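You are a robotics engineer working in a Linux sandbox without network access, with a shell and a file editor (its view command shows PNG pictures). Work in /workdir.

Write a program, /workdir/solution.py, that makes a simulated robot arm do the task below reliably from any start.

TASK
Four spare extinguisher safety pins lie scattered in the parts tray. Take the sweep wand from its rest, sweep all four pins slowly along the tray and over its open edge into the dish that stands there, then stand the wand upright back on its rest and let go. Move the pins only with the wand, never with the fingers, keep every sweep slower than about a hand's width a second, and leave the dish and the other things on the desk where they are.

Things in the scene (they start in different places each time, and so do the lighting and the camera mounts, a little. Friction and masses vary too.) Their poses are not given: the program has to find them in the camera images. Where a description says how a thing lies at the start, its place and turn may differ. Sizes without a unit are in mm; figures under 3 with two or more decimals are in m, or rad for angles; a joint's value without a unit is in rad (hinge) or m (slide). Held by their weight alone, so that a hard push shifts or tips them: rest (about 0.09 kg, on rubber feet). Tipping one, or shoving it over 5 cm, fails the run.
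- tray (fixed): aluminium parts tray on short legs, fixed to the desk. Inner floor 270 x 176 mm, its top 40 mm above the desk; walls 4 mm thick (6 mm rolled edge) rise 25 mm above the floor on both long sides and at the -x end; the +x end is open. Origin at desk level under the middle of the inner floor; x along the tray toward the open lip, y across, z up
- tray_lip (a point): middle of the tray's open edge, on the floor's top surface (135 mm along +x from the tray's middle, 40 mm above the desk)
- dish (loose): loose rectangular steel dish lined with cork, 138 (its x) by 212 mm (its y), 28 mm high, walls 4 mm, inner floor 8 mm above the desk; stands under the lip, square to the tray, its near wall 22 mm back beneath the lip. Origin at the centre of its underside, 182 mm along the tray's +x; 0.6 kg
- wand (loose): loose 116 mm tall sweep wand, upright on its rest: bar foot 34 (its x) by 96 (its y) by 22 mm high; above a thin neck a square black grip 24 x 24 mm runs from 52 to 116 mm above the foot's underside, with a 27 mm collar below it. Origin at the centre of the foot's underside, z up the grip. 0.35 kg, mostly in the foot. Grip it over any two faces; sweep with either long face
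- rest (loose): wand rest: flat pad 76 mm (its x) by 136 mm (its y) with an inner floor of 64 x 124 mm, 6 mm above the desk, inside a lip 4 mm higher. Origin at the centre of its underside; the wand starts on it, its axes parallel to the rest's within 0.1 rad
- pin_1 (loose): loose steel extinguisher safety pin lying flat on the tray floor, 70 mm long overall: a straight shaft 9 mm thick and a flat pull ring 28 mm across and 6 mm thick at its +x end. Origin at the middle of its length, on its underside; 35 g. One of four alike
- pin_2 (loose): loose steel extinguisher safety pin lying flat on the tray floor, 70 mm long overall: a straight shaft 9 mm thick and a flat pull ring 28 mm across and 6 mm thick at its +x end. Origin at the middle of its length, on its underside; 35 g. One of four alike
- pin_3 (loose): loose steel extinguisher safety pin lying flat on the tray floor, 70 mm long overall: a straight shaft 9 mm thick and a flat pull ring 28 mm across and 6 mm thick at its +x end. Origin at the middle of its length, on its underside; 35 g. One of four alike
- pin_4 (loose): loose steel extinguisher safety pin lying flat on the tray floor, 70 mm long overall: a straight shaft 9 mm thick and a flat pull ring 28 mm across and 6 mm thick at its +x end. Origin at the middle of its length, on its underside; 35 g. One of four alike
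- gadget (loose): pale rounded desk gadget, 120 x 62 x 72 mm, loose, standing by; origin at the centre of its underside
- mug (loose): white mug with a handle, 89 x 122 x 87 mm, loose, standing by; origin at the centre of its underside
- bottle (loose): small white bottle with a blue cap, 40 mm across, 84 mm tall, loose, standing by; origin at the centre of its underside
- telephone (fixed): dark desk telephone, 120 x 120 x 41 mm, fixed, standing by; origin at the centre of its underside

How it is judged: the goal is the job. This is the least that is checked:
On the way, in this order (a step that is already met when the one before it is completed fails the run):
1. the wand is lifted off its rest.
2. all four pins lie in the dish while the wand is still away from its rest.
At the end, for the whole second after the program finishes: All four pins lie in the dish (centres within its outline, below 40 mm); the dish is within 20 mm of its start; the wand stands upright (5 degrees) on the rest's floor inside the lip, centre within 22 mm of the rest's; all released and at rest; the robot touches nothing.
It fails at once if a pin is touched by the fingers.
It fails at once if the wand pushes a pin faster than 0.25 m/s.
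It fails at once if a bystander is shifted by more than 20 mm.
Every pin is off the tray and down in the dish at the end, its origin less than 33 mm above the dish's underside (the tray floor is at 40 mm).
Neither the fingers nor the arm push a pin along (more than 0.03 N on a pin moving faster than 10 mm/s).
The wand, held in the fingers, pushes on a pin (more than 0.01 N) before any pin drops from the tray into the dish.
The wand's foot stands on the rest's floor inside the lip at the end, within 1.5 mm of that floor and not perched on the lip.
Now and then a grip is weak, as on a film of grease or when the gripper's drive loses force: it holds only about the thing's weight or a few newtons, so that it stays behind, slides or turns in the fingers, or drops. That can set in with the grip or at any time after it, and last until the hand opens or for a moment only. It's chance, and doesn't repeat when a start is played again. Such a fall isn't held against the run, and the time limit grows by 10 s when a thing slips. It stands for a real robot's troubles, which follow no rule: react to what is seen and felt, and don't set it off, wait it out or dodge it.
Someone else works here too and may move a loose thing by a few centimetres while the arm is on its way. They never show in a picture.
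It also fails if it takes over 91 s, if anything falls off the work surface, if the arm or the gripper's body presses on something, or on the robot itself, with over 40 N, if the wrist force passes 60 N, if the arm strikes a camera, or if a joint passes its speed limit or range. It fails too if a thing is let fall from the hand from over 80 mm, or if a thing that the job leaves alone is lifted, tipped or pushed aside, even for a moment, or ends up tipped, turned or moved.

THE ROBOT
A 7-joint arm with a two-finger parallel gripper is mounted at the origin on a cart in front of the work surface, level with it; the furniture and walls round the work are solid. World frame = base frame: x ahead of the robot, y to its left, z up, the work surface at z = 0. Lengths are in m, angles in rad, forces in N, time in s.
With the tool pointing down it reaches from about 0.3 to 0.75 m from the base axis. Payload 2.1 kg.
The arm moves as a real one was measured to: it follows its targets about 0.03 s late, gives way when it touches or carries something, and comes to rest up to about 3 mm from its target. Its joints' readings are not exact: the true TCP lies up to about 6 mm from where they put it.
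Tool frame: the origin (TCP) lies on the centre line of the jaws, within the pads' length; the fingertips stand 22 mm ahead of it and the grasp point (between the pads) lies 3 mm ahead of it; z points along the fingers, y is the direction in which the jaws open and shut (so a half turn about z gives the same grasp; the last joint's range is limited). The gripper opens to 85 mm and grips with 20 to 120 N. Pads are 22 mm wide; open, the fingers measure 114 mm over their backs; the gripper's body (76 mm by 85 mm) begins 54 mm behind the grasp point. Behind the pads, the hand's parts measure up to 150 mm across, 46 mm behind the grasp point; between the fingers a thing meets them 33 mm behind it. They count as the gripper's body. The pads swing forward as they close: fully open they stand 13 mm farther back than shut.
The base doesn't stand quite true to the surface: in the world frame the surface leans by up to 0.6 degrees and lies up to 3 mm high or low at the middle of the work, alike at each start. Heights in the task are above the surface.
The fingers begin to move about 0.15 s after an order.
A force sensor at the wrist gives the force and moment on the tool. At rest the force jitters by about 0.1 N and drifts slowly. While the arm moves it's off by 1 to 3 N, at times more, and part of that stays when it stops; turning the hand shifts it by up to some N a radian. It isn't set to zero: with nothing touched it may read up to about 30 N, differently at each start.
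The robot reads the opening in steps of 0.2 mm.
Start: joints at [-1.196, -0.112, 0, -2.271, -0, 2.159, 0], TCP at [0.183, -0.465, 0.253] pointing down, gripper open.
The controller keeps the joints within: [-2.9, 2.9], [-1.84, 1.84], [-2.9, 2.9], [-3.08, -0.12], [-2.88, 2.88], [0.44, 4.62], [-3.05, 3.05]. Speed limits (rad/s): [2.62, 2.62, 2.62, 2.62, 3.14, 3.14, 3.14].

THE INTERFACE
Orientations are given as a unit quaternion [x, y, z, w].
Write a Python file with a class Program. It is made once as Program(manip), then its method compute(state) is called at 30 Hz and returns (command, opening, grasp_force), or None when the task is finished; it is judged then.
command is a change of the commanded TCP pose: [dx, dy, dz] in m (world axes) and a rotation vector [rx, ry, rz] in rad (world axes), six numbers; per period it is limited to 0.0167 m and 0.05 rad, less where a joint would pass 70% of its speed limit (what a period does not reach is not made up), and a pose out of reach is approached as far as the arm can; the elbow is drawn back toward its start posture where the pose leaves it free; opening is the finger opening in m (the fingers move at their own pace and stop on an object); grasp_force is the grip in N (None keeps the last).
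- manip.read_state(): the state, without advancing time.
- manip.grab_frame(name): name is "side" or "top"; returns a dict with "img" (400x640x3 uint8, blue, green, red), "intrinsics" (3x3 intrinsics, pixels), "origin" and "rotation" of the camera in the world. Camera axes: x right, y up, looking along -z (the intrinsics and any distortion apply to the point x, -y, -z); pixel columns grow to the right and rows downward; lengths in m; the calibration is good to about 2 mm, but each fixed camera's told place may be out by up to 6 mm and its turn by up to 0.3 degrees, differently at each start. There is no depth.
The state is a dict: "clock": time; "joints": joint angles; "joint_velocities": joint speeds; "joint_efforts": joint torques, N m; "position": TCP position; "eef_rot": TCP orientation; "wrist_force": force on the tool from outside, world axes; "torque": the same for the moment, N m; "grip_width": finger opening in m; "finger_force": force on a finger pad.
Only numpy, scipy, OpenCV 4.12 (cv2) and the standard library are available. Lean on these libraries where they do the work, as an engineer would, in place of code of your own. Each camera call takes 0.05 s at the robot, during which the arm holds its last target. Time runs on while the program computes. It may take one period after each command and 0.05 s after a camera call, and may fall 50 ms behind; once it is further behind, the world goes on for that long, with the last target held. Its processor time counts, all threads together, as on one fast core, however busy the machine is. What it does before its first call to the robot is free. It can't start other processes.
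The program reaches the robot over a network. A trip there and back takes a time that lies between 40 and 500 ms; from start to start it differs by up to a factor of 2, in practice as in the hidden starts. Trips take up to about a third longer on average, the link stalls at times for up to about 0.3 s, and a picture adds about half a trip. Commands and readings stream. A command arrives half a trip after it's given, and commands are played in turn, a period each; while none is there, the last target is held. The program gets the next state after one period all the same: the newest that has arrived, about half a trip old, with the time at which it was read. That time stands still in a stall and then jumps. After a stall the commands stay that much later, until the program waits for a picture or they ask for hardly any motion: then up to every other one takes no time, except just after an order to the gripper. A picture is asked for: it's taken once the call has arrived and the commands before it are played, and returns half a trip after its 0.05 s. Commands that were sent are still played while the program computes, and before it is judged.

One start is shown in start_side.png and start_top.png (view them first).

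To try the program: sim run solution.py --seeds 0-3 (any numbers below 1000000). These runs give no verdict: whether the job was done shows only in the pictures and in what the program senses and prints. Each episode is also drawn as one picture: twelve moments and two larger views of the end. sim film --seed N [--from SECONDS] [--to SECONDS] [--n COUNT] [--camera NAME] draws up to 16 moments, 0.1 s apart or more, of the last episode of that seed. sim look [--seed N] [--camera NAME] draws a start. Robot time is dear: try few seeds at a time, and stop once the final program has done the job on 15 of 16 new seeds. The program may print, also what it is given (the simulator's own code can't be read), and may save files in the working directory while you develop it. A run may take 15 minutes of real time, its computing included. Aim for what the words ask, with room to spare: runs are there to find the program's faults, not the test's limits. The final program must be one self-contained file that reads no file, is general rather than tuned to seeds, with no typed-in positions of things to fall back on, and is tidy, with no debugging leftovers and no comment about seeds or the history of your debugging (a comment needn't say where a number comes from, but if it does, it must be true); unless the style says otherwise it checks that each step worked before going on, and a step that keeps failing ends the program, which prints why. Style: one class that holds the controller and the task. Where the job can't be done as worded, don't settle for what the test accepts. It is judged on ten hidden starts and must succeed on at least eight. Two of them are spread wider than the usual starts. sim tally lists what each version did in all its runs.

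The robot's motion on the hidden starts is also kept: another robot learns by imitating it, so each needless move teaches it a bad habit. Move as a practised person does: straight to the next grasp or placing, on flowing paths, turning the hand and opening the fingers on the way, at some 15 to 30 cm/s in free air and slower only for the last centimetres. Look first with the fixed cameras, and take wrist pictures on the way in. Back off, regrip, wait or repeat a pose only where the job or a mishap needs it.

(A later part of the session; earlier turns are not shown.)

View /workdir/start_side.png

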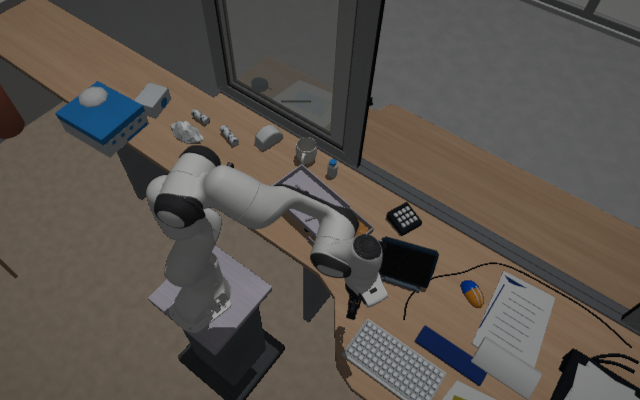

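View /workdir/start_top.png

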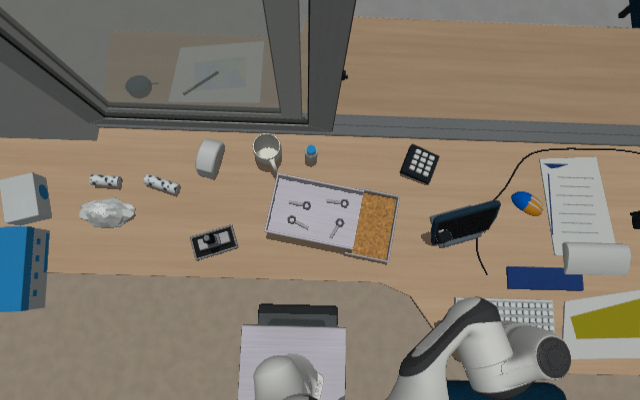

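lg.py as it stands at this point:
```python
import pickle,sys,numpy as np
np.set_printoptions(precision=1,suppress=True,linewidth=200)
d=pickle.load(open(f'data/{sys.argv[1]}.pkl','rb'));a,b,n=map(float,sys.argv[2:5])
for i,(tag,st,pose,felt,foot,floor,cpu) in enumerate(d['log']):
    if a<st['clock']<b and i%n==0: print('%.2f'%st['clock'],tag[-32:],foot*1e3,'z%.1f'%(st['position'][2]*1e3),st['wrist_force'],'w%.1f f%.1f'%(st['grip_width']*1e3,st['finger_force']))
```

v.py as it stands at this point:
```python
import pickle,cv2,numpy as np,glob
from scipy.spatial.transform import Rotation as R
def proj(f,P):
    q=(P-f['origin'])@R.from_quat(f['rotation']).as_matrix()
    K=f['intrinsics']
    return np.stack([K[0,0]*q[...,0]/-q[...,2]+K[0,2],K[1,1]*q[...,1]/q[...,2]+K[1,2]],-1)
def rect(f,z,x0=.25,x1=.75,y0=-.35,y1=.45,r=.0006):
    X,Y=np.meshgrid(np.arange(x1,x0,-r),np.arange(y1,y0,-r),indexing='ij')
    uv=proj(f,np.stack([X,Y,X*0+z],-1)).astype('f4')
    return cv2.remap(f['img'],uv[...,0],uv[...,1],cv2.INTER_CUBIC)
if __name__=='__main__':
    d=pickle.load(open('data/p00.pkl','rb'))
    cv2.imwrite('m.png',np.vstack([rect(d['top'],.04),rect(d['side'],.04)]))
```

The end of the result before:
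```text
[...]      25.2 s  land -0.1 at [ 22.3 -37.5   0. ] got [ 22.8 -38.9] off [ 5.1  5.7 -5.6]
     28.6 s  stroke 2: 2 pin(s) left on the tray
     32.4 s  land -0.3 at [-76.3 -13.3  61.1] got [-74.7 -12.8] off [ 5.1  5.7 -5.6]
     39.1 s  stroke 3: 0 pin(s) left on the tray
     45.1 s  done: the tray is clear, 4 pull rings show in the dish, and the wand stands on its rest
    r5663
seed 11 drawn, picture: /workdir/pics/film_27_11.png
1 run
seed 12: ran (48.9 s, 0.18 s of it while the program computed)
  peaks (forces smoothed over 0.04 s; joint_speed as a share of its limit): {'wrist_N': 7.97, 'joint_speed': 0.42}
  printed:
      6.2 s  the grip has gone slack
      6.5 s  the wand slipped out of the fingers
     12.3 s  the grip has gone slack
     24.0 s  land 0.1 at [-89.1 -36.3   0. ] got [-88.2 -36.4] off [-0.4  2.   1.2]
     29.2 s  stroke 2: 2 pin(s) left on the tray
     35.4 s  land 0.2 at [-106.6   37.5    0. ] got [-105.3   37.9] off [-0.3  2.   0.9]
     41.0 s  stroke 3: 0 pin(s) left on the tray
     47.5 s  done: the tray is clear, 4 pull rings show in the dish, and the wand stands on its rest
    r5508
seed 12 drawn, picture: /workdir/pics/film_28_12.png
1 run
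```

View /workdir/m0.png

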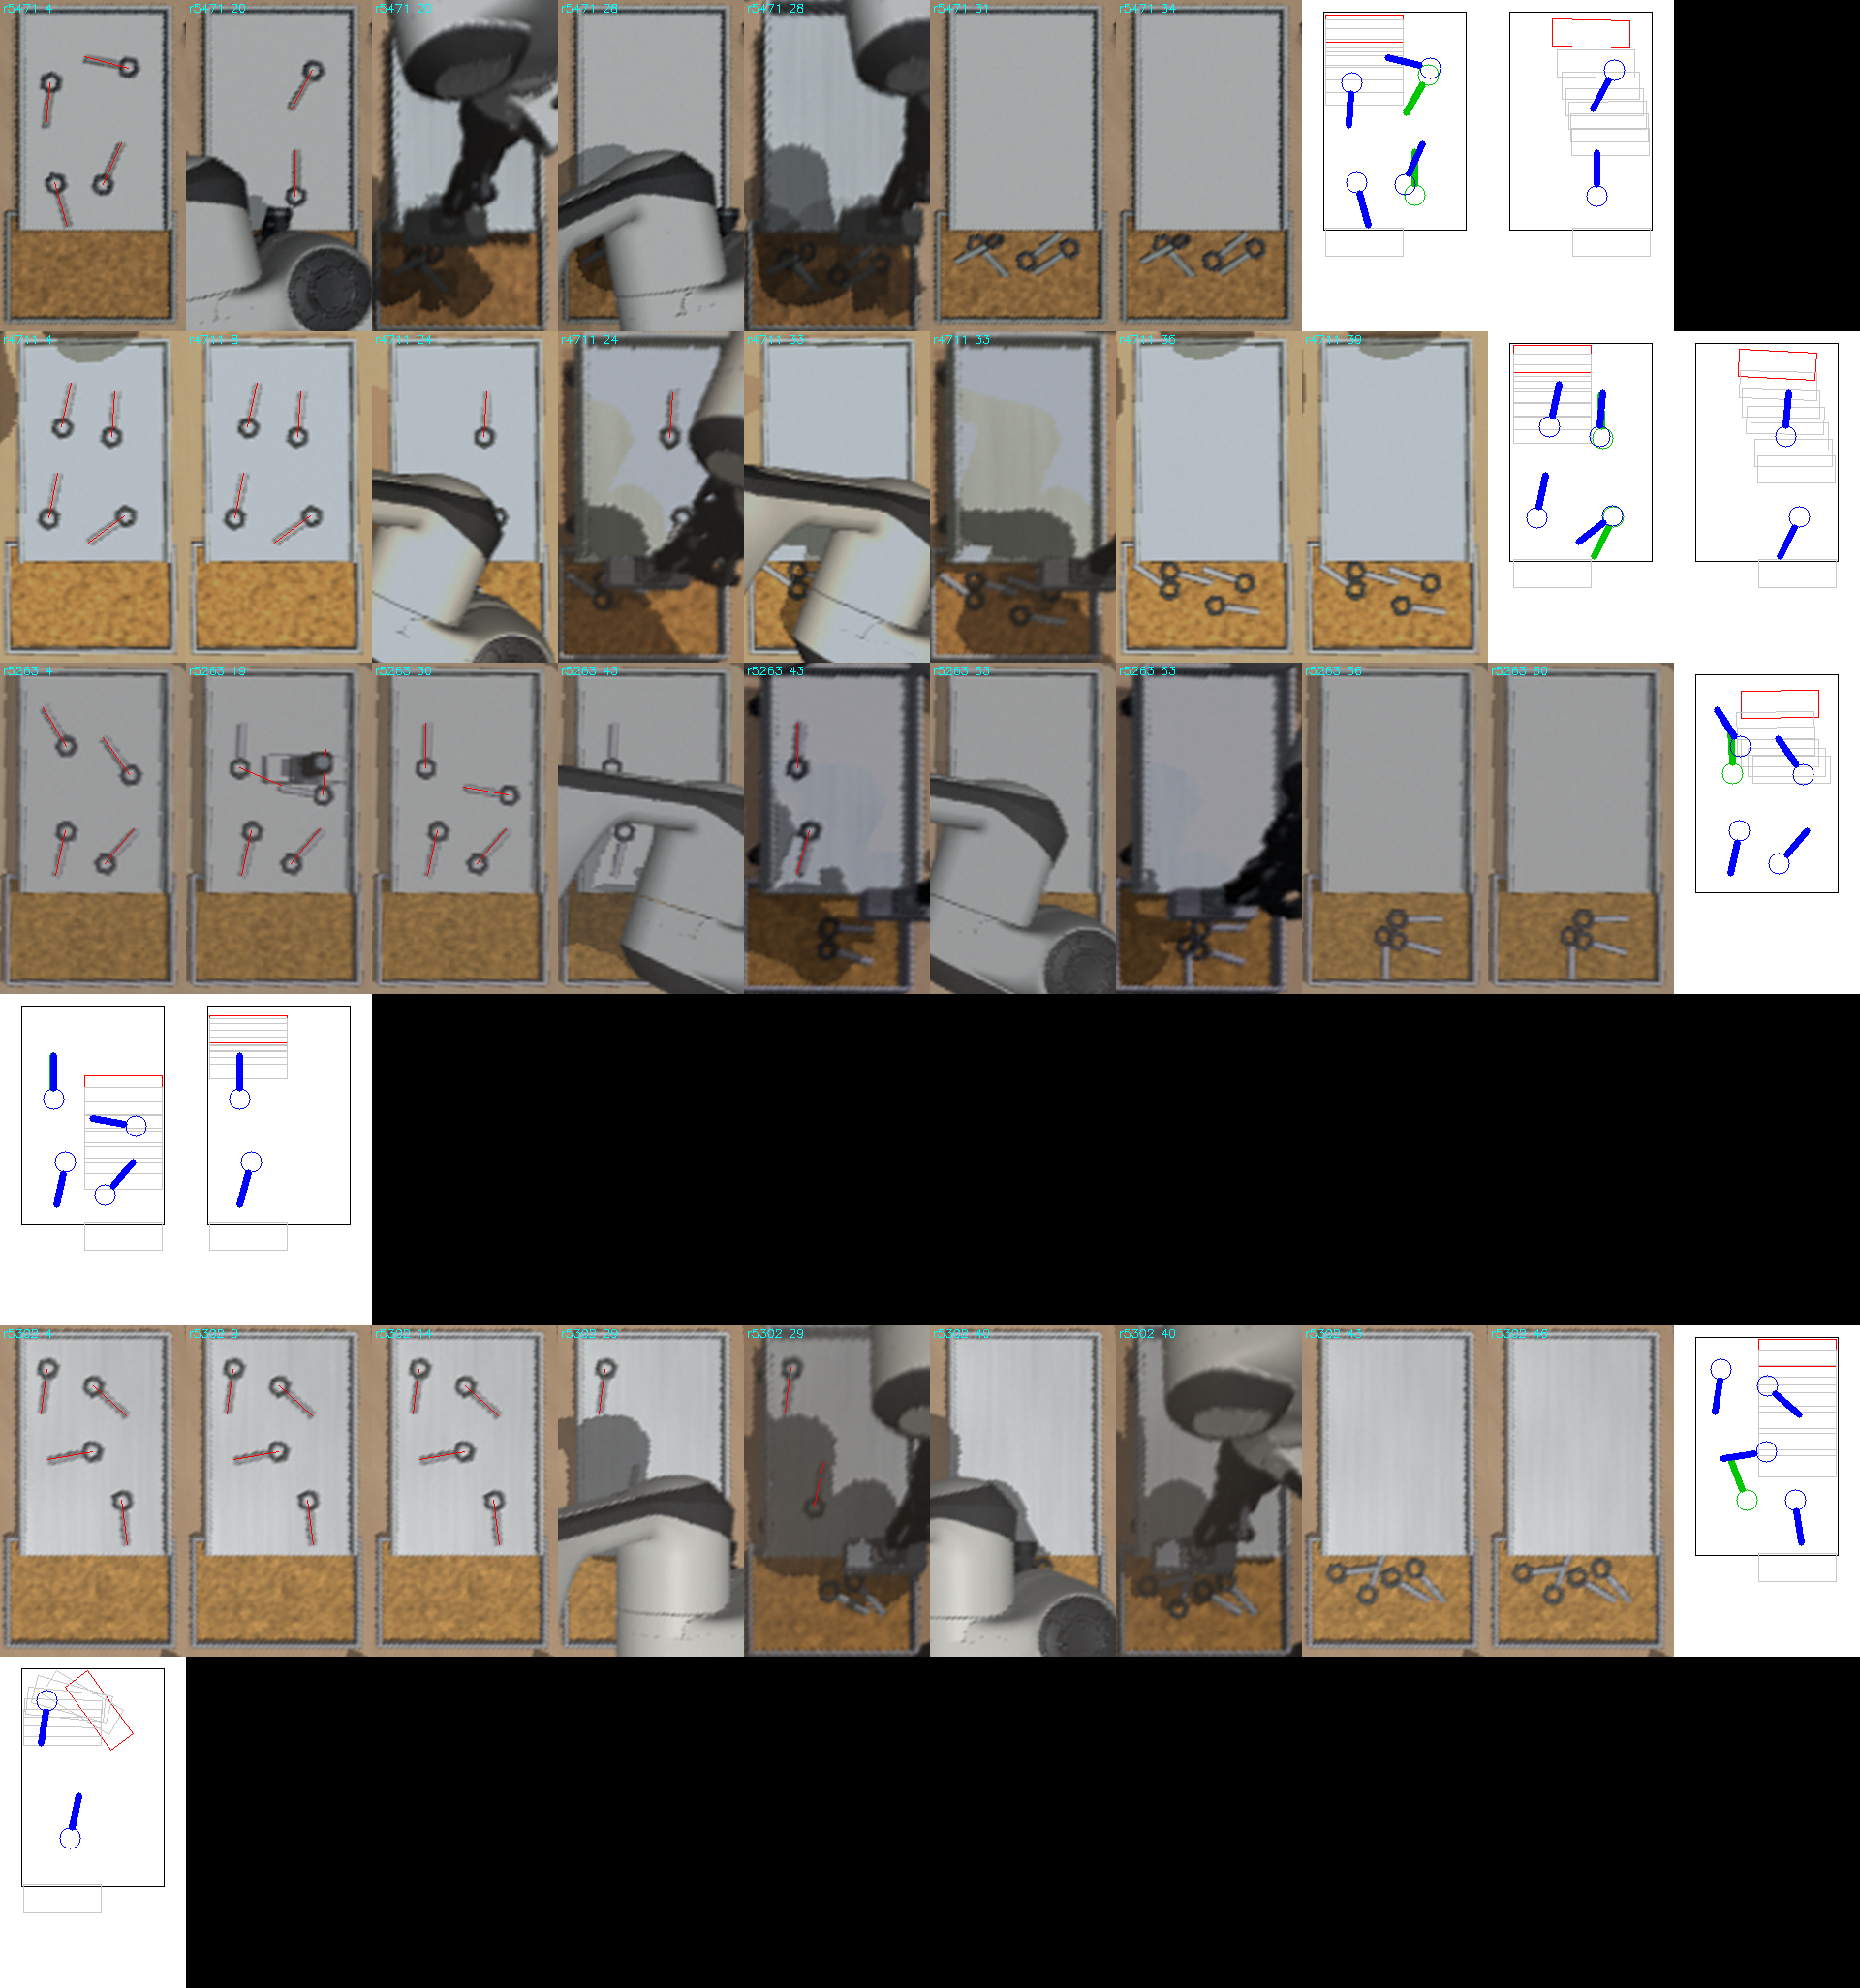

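```bash
cd /workdir; python3 lg.py r5508 5.9 9.5 3; python3 -c "
import pickle,cv2,numpy as np
d=pickle.load(open('data/r5263.pkl','rb'));P=d['pics']
f=cv2.imread('pics/film_24_6.png')[675:]
a=cv2.resize(P[-2][1]['img'][170:260,310:400],None,fx=7,fy=7,interpolation=cv2.INTER_CUBIC)
b=cv2.resize(f[160:260,290:390],(630,630),interpolation=cv2.INTER_CUBIC);c=cv2.resize(f[190:290,880:980],(630,630),interpolation=cv2.INTER_CUBIC)
cv2.imwrite('m.png',np.hstack([a,b,c]))"
```

View /workdir/m.png

```text
5.92 r_tray/make_stroke/rise_to/glide [-144.4 -236. ] z103.1 [ 1.   7.4 -3.4] w22.9 f97.0
6.01 r_tray/make_stroke/rise_to/glide [-144.3 -236. ] z103.0 [ 1.7  7.1 -2.6] w22.9 f97.6
6.12 r_tray/make_stroke/rise_to/glide [-144.  -236.1] z103.1 [ 2.2  6.9 -5.1] w22.9 f99.5
6.22 regrip/set_down/lower/glide [-144.7 -235.4] z105.4 [ 0.7  7.6 -3.9] w23.9 f12.0
6.32 regrip/set_down/lower/glide [-144.8 -235.2] z117.9 [ 0.4  6.9 -4.7] w23.9 f7.9
6.41 regrip/set_down/lower/glide [-145.4 -234.6] z138.6 [ 1.8  6.7 -3.1] w23.9 f3.3
6.52 return_to_wand/glide [-145.2 -234.2] z161.8 [1.6 6.9 0.5] w9.1 f0.0
6.62 return_to_wand/glide [-144.1 -235. ] z169.1 [ 1.8  7.2 -0.2] w0.0 f0.0
6.72 return_to_wand/glide [-143.  -235.3] z167.1 [ 1.9  7.1 -1.1] w0.0 f0.0
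6.82 return_to_wand/glide [-143.3 -234.9] z166.7 [ 1.6  7.  -2.9] w0.0 f0.0
7.43 grasp_wand/lower/glide [-143.8 -235.2] z185.0 [ 1.7  7.  -1.6] w58.0 f0.0
7.53 grasp_wand/lower/glide [-143.8 -235.2] z185.0 [ 1.7  7.1 -1.5] w58.0 f0.0
7.63 grasp_wand/lower/glide [-143.8 -235.2] z185.0 [ 1.8  7.1 -0.9] w58.0 f0.0
7.73 grasp_wand/lower/glide [-143.4 -235.9] z181.9 [1.9 7.  0.2] w58.0 f0.0
7.83 grasp_wand/lower/glide [-143.4 -237. ] z172.1 [ 1.8  7.1 -1.4] w58.0 f0.0
7.92 grasp_wand/lower/glide [-143.7 -236.8] z163.2 [ 1.7  7.  -1.7] w58.0 f0.0
8.03 grasp_wand/lower/glide [-144.1 -236.3] z154.9 [ 2.1  6.9 -1.7] w58.0 f0.0
8.13 grasp_wand/lower/glide [-144.  -236.7] z148.6 [ 1.3  7.  -1.4] w58.0 f0.0
8.23 grasp_wand/lower/glide [-143.9 -237. ] z140.2 [ 2.3  7.9 -2. ] w58.0 f0.0
8.32 grasp_wand/lower/glide [-144.  -236.9] z132.1 [ 1.8  6.7 -1.9] w58.0 f0.0
8.43 grasp_wand/lower/glide [-144.2 -236.7] z123.5 [ 2.1  6.9 -1.2] w58.0 f0.0
8.53 grasp_wand/lower/glide [-144.2 -236.9] z115.9 [ 1.7  7.1 -1.8] w58.0 f0.0
8.63 sp_wand/close_fingers/hold_until [-144.3 -237. ] z108.0 [ 1.7  7.3 -1.7] w58.0 f0.0
8.72 sp_wand/close_fingers/hold_until [-144.6 -236.9] z102.4 [ 1.9  7.4 -2.7] w58.0 f0.0
8.83 sp_wand/close_fingers/hold_until [-145.  -236.3] z102.1 [ 2.   7.2 -1.6] w58.0 f0.0
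8.93 sp_wand/close_fingers/hold_until [-145.8 -235.8] z103.6 [ 1.7  7.1 -1.3] w54.4 f0.0
9.03 sp_wand/close_fingers/hold_until [-145.7 -235.6] z103.6 [ 1.8  7.3 -1.6] w41.1 f0.0
9.13 sp_wand/close_fingers/hold_until [-145.4 -235.3] z103.5 [ 2.   7.1 -1.7] w24.8 f0.0
9.23 r_tray/make_stroke/rise_to/glide [-144.5 -235.6] z103.7 [ 1.4  7.  -0.6] w22.9 f98.5
9.33 r_tray/make_stroke/rise_to/glide [-144.5 -235.6] z103.7 [1.3 7.  0.5] w22.9 f98.6
9.43 r_tray/make_stroke/rise_to/glide [-144.6 -235.6] z104.2 [ 1.7  7.2 -6.5] w22.9 f98.1
```

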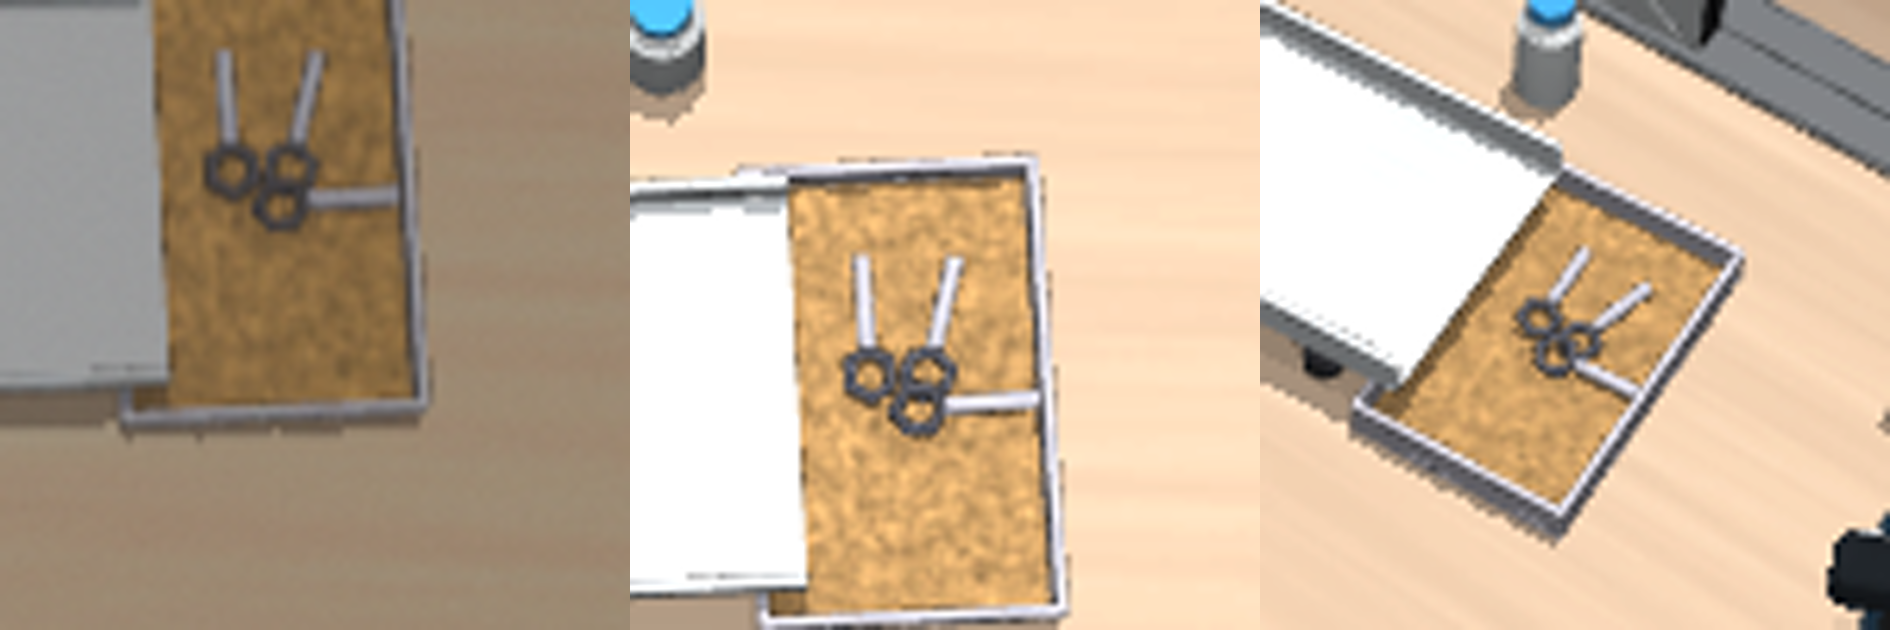

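```bash
cd /workdir; sim film --seed 6 --from 50.3 --to 52.6 --n 16 --camera side; python3 lg.py r5263 49.5 52.6 2; ls -t pics | head -2; python3 -c "
import cv2,glob,os
p=max(glob.glob('pics/*'),key=os.path.getmtime);print(cv2.imread(p).shape);os.system('cp %s m.png'%p)"
```

View /workdir/m.png

```text
picture: /workdir/pics/part_0_6.png
49.51 ay/make_stroke/sweep/sweep/sweep [  9.2 -37. ] z137.6 [-8.7  6.4  0.3] w22.8 f107.6
49.58 ay/make_stroke/sweep/sweep/sweep [ 15. -37.] z137.7 [-8.1  4.8  0.5] w22.8 f107.6
49.64 ay/make_stroke/sweep/sweep/sweep [ 20.1 -37.1] z137.7 [-8.7  5.3  0. ] w22.8 f107.6
49.70 ay/make_stroke/sweep/sweep/sweep [ 23.3 -37.2] z137.7 [-8.9  4.8  0.2] w22.8 f107.6
49.77 ay/make_stroke/sweep/sweep/sweep [ 25.3 -37.3] z137.7 [-8.9  5.5  0.3] w22.8 f107.6
49.84 ay/make_stroke/sweep/sweep/sweep [ 27.1 -37.3] z137.7 [-8.   6.6  0.3] w22.8 f107.6
49.91 ay/make_stroke/sweep/sweep/sweep [ 29.9 -37.4] z137.7 [-8.4  6.6 -0.2] w22.8 f107.6
49.98 ay/make_stroke/sweep/sweep/sweep [ 34.4 -37.6] z137.8 [-8.1  6.5 -0.5] w22.8 f107.6
50.04 ay/make_stroke/sweep/sweep/sweep [ 40.  -37.9] z137.8 [-7.8  5.6 -0.9] w22.8 f107.6
50.10 ay/make_stroke/sweep/sweep/sweep [ 44.8 -38.3] z137.9 [-8.6  5.5 -1.1] w22.8 f107.6
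50.17 ay/make_stroke/sweep/sweep/sweep [ 49.3 -38.6] z137.9 [-8.6  5.3 -1.4] w22.8 f107.6
50.24 ay/make_stroke/sweep/sweep/sweep [ 51.5 -38.7] z138.0 [-8.5  5.4 -1.2] w22.8 f107.6
50.30 ay/make_stroke/sweep/sweep/sweep [ 52.9 -38.5] z138.0 [-8.3  6.1 -1.3] w22.8 f107.6
50.36 ay/make_stroke/sweep/sweep/sweep [ 55.  -38.3] z138.0 [-8.2  6.5 -1.4] w22.8 f107.6
50.44 ay/make_stroke/sweep/sweep/sweep [ 60.2 -38.2] z138.0 [-8.3  6.6 -0.9] w22.8 f107.6
50.51 ay/make_stroke/sweep/sweep/sweep [ 66.  -38.2] z138.0 [-8.1  6.2 -1.1] w22.8 f107.6
50.58 ay/make_stroke/sweep/sweep/sweep [ 71.3 -38.1] z138.0 [-8.5  5.  -0. ] w22.8 f107.6
50.64 ay/make_stroke/sweep/sweep/sweep [ 74.9 -38. ] z138.1 [-8.3  4.6 -0.4] w22.8 f107.6
50.69 ay/make_stroke/sweep/sweep/sweep [ 76.4 -37.9] z138.1 [-8.5  5.4 -0.2] w22.8 f107.6
50.77 ay/make_stroke/sweep/sweep/sweep [ 78.1 -37.8] z138.1 [-8.3  6.2 -0.4] w22.8 f107.6
50.84 ay/make_stroke/sweep/sweep/sweep [ 80.4 -37.7] z138.1 [-8.5  6.5 -0.4] w22.8 f107.6
50.91 ay/make_stroke/sweep/sweep/sweep [ 84.5 -37.7] z138.1 [-8.7  6.2 -0. ] w22.8 f107.6
50.97 ay/make_stroke/sweep/sweep/sweep [ 88.6 -37.8] z138.1 [-8.4  5.9  0.1] w22.8 f107.6
51.04 ay/make_stroke/sweep/sweep/sweep [ 93.2 -37.9] z138.2 [-8.2  5.5 -0.1] w22.8 f107.6
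51.11 ay/make_stroke/sweep/sweep/sweep [ 96.2 -37.8] z138.2 [-8.6  6.1 -0.1] w22.8 f107.6
51.17 ay/make_stroke/sweep/sweep/sweep [ 98.7 -37.8] z138.2 [-8.5  6.3 -0.3] w22.8 f107.6
51.23 ay/make_stroke/sweep/sweep/sweep [100.9 -37.7] z138.2 [-7.9  6.1 -0.7] w22.8 f107.6
51.31 ay/make_stroke/sweep/sweep/sweep [104.3 -37.7] z138.3 [-8.8  5.8 -0.4] w22.8 f109.3
51.38 ay/make_stroke/sweep/sweep/sweep [107.8 -37.7] z138.3 [-8.2  6.1  0.5] w22.8 f107.5
51.44 ay/make_stroke/sweep/sweep/sweep [111.5 -37.7] z138.3 [-8.5  5.9  0.2] w22.8 f109.3
51.50 ay/make_stroke/sweep/sweep/sweep [114.6 -37.7] z138.3 [-8.7  6.1 -0.2] w22.8 f109.3
51.58 ay/make_stroke/sweep/sweep/sweep [118.2 -37.7] z138.4 [-7.8  6.  -0.3] w22.8 f109.3
51.64 ay/make_stroke/sweep/sweep/sweep [121.3 -37.7] z138.4 [-8.3  5.8 -0.2] w22.8 f109.3
51.71 ay/make_stroke/sweep/sweep/sweep [124.5 -37.7] z138.4 [-8.   5.5 -0.4] w22.8 f109.3
51.77 ay/make_stroke/sweep/sweep/sweep [127.9 -37.7] z138.4 [-7.6  5.8  0.3] w22.8 f109.3
51.84 ay/make_stroke/sweep/sweep/sweep [131.3 -37.7] z138.4 [-8.3  5.9 -0.1] w22.8 f109.3
51.91 clear_tray/make_stroke/glide [134.7 -37.8] z138.4 [-8.   6.1 -0.2] w22.8 f109.3
51.98 clear_tray/make_stroke/glide [138.  -37.8] z138.4 [-8.4  5.9 -0.1] w22.8 f109.3
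52.04 clear_tray/make_stroke/glide [141.2 -37.7] z138.4 [-8.8  6.2 -0. ] w22.8 f109.3
52.11 clear_tray/make_stroke/glide [144.5 -37.7] z138.4 [-8.3  6.4 -0.1] w22.8 f109.3
52.17 clear_tray/make_stroke/glide [147.7 -37.7] z138.4 [-8.   6.  -0.1] w22.8 f109.3
52.24 clear_tray/make_stroke/glide [150.8 -37.8] z138.4 [-8.2  5.2 -1.6] w22.8 f109.3
52.31 clear_tray/make_stroke/glide [153.  -38.1] z138.8 [-8.8  5.5 -3.7] w22.8 f109.0
52.38 clear_tray/make_stroke/glide [155.2 -37.9] z141.4 [-8.9  5.7 -5.1] w22.8 f109.0
52.44 clear_tray/make_stroke/glide [158.  -36.7] z148.6 [-8.1  5.9 -5.1] w22.8 f109.0
52.51 clear_tray/make_stroke/glide [161.3 -35.8] z159.6 [-7.9  5.3 -4.4] w22.8 f109.0
52.58 clear_tray/make_stroke/glide [164.7 -36. ] z171.4 [-7.7  5.2 -1.9] w22.8 f109.0
part_0_6.png
film_28_12.png
(900, 1200, 3)
```

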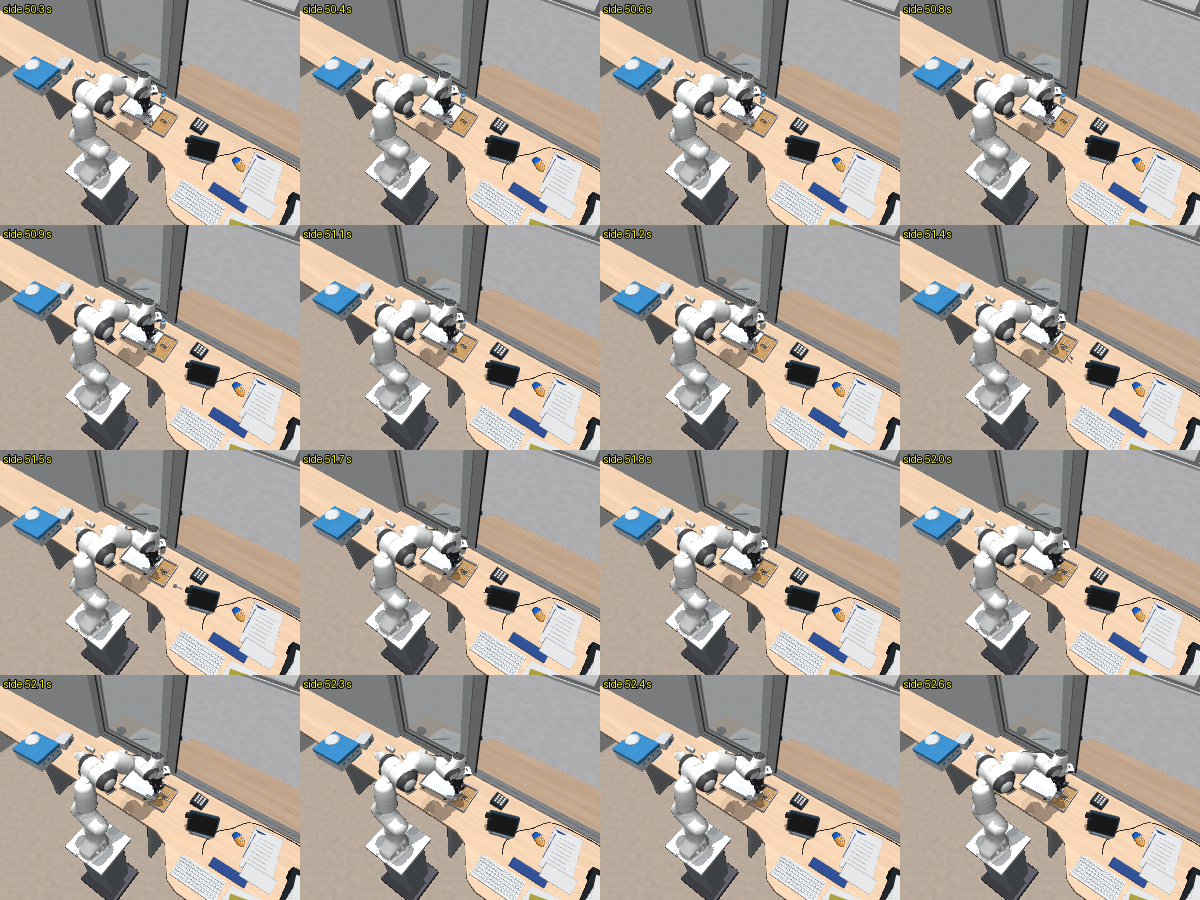

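```bash
cd /workdir; for t in 50.9 51.3; do sim film --seed 6 --from $t --to $(python3 -c "print($t+.3)") --n 4 --camera side; done; sim film --seed 6 --from 51.2 --to 51.2 --n 1 --camera side;  sim film --seed 6 --from 51.2 --to 51.2 --n 1 --camera nope; python3 -c "
import cv2,glob
for p in glob.glob('pics/part*'):print(p,cv2.imread(p).shape)"
```

```text
picture: /workdir/pics/part_1_6.png
picture: /workdir/pics/part_2_6.png
picture: /workdir/pics/part_3_6.png
pics/part_0_6.png (900, 1200, 3)
pics/part_2_6.png (900, 1200, 3)
pics/part_1_6.png (900, 1200, 3)
pics/part_3_6.png (450, 1200, 3)
refused: cameras: side, top
```

```bash
cd /workdir; python3 -c "
import cv2,numpy as np
o=[]
for k in (1,2):
    a=cv2.imread(f'pics/part_{k}_6.png')
    o.append(np.hstack([cv2.resize(a[i*450+205:i*450+285,j*600+275:j*600+365],None,fx=5.3,fy=5.3,interpolation=cv2.INTER_CUBIC) for i in (0,1) for j in (0,1)]))
cv2.imwrite('m.png',np.vstack(o))"
```

View /workdir/m.png

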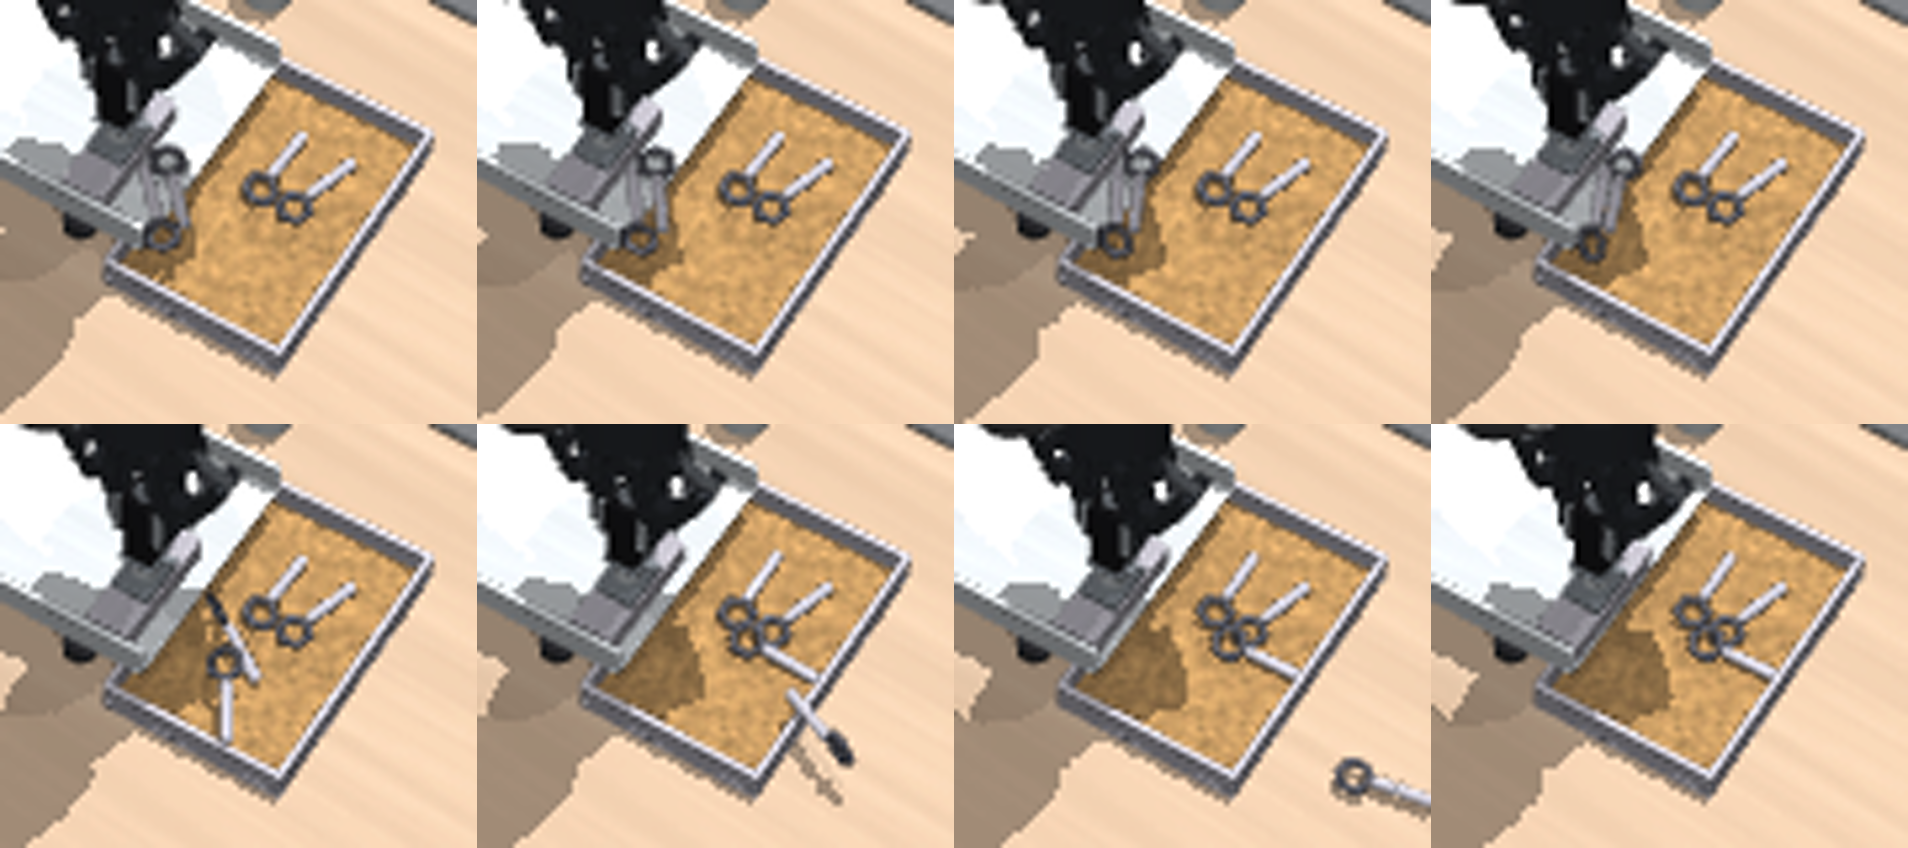

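```bash
cd /workdir; cat > strip.py <<'E'
import subprocess,cv2,sys,numpy as np,pickle
from v import proj
def strip(seed,key,t0,n):
    d=pickle.load(open(f'data/{key}.pkl','rb'));tr=d['tray'];o=[]
    x,y=tr[:2]+.15*np.array([np.cos(tr[2]),np.sin(tr[2])])
    u,v=proj([p for p in d['pics'] if p[0]=='side'][0][1],np.array([x,y,.03]));u=int(300+(u-320)*1.125);v=int(v*1.125)
    for k in range(n):
        t=t0+.4*k;p=subprocess.run(f'sim film --seed {seed} --from {t:.2f} --to {t+.3:.2f} --n 4 --camera side',shell=True,capture_output=True,text=True).stdout.split()[-1]
        a=cv2.imread(p);o+=[cv2.resize(a[i*450+v-34:i*450+v+34,j*600+u-38:j*600+u+38],None,fx=4.2,fy=4.2,interpolation=cv2.INTER_CUBIC) for i in (0,1) for j in (0,1)]
    return o
def when(key,x,k):
    L=pickle.load(open(f'data/{key}.pkl','rb'))['log']
    return [b[1]['clock'] for a,b in zip(L,L[1:]) if 'sweep' in b[0] and a[4][0]<x<=b[4][0]][k]
o=[]
for a in sys.argv[1:]:
    s,key,k=a.split(':');o+=strip(s,key,when(key,.07,int(k)),3)
cv2.imwrite('m.png',np.vstack([np.hstack(o[i:i+6]) for i in range(0,len(o),6)]))
E
python3 strip.py 5:r5145:0 2:r5633:0 8:r4711:1
```

View /workdir/m.png

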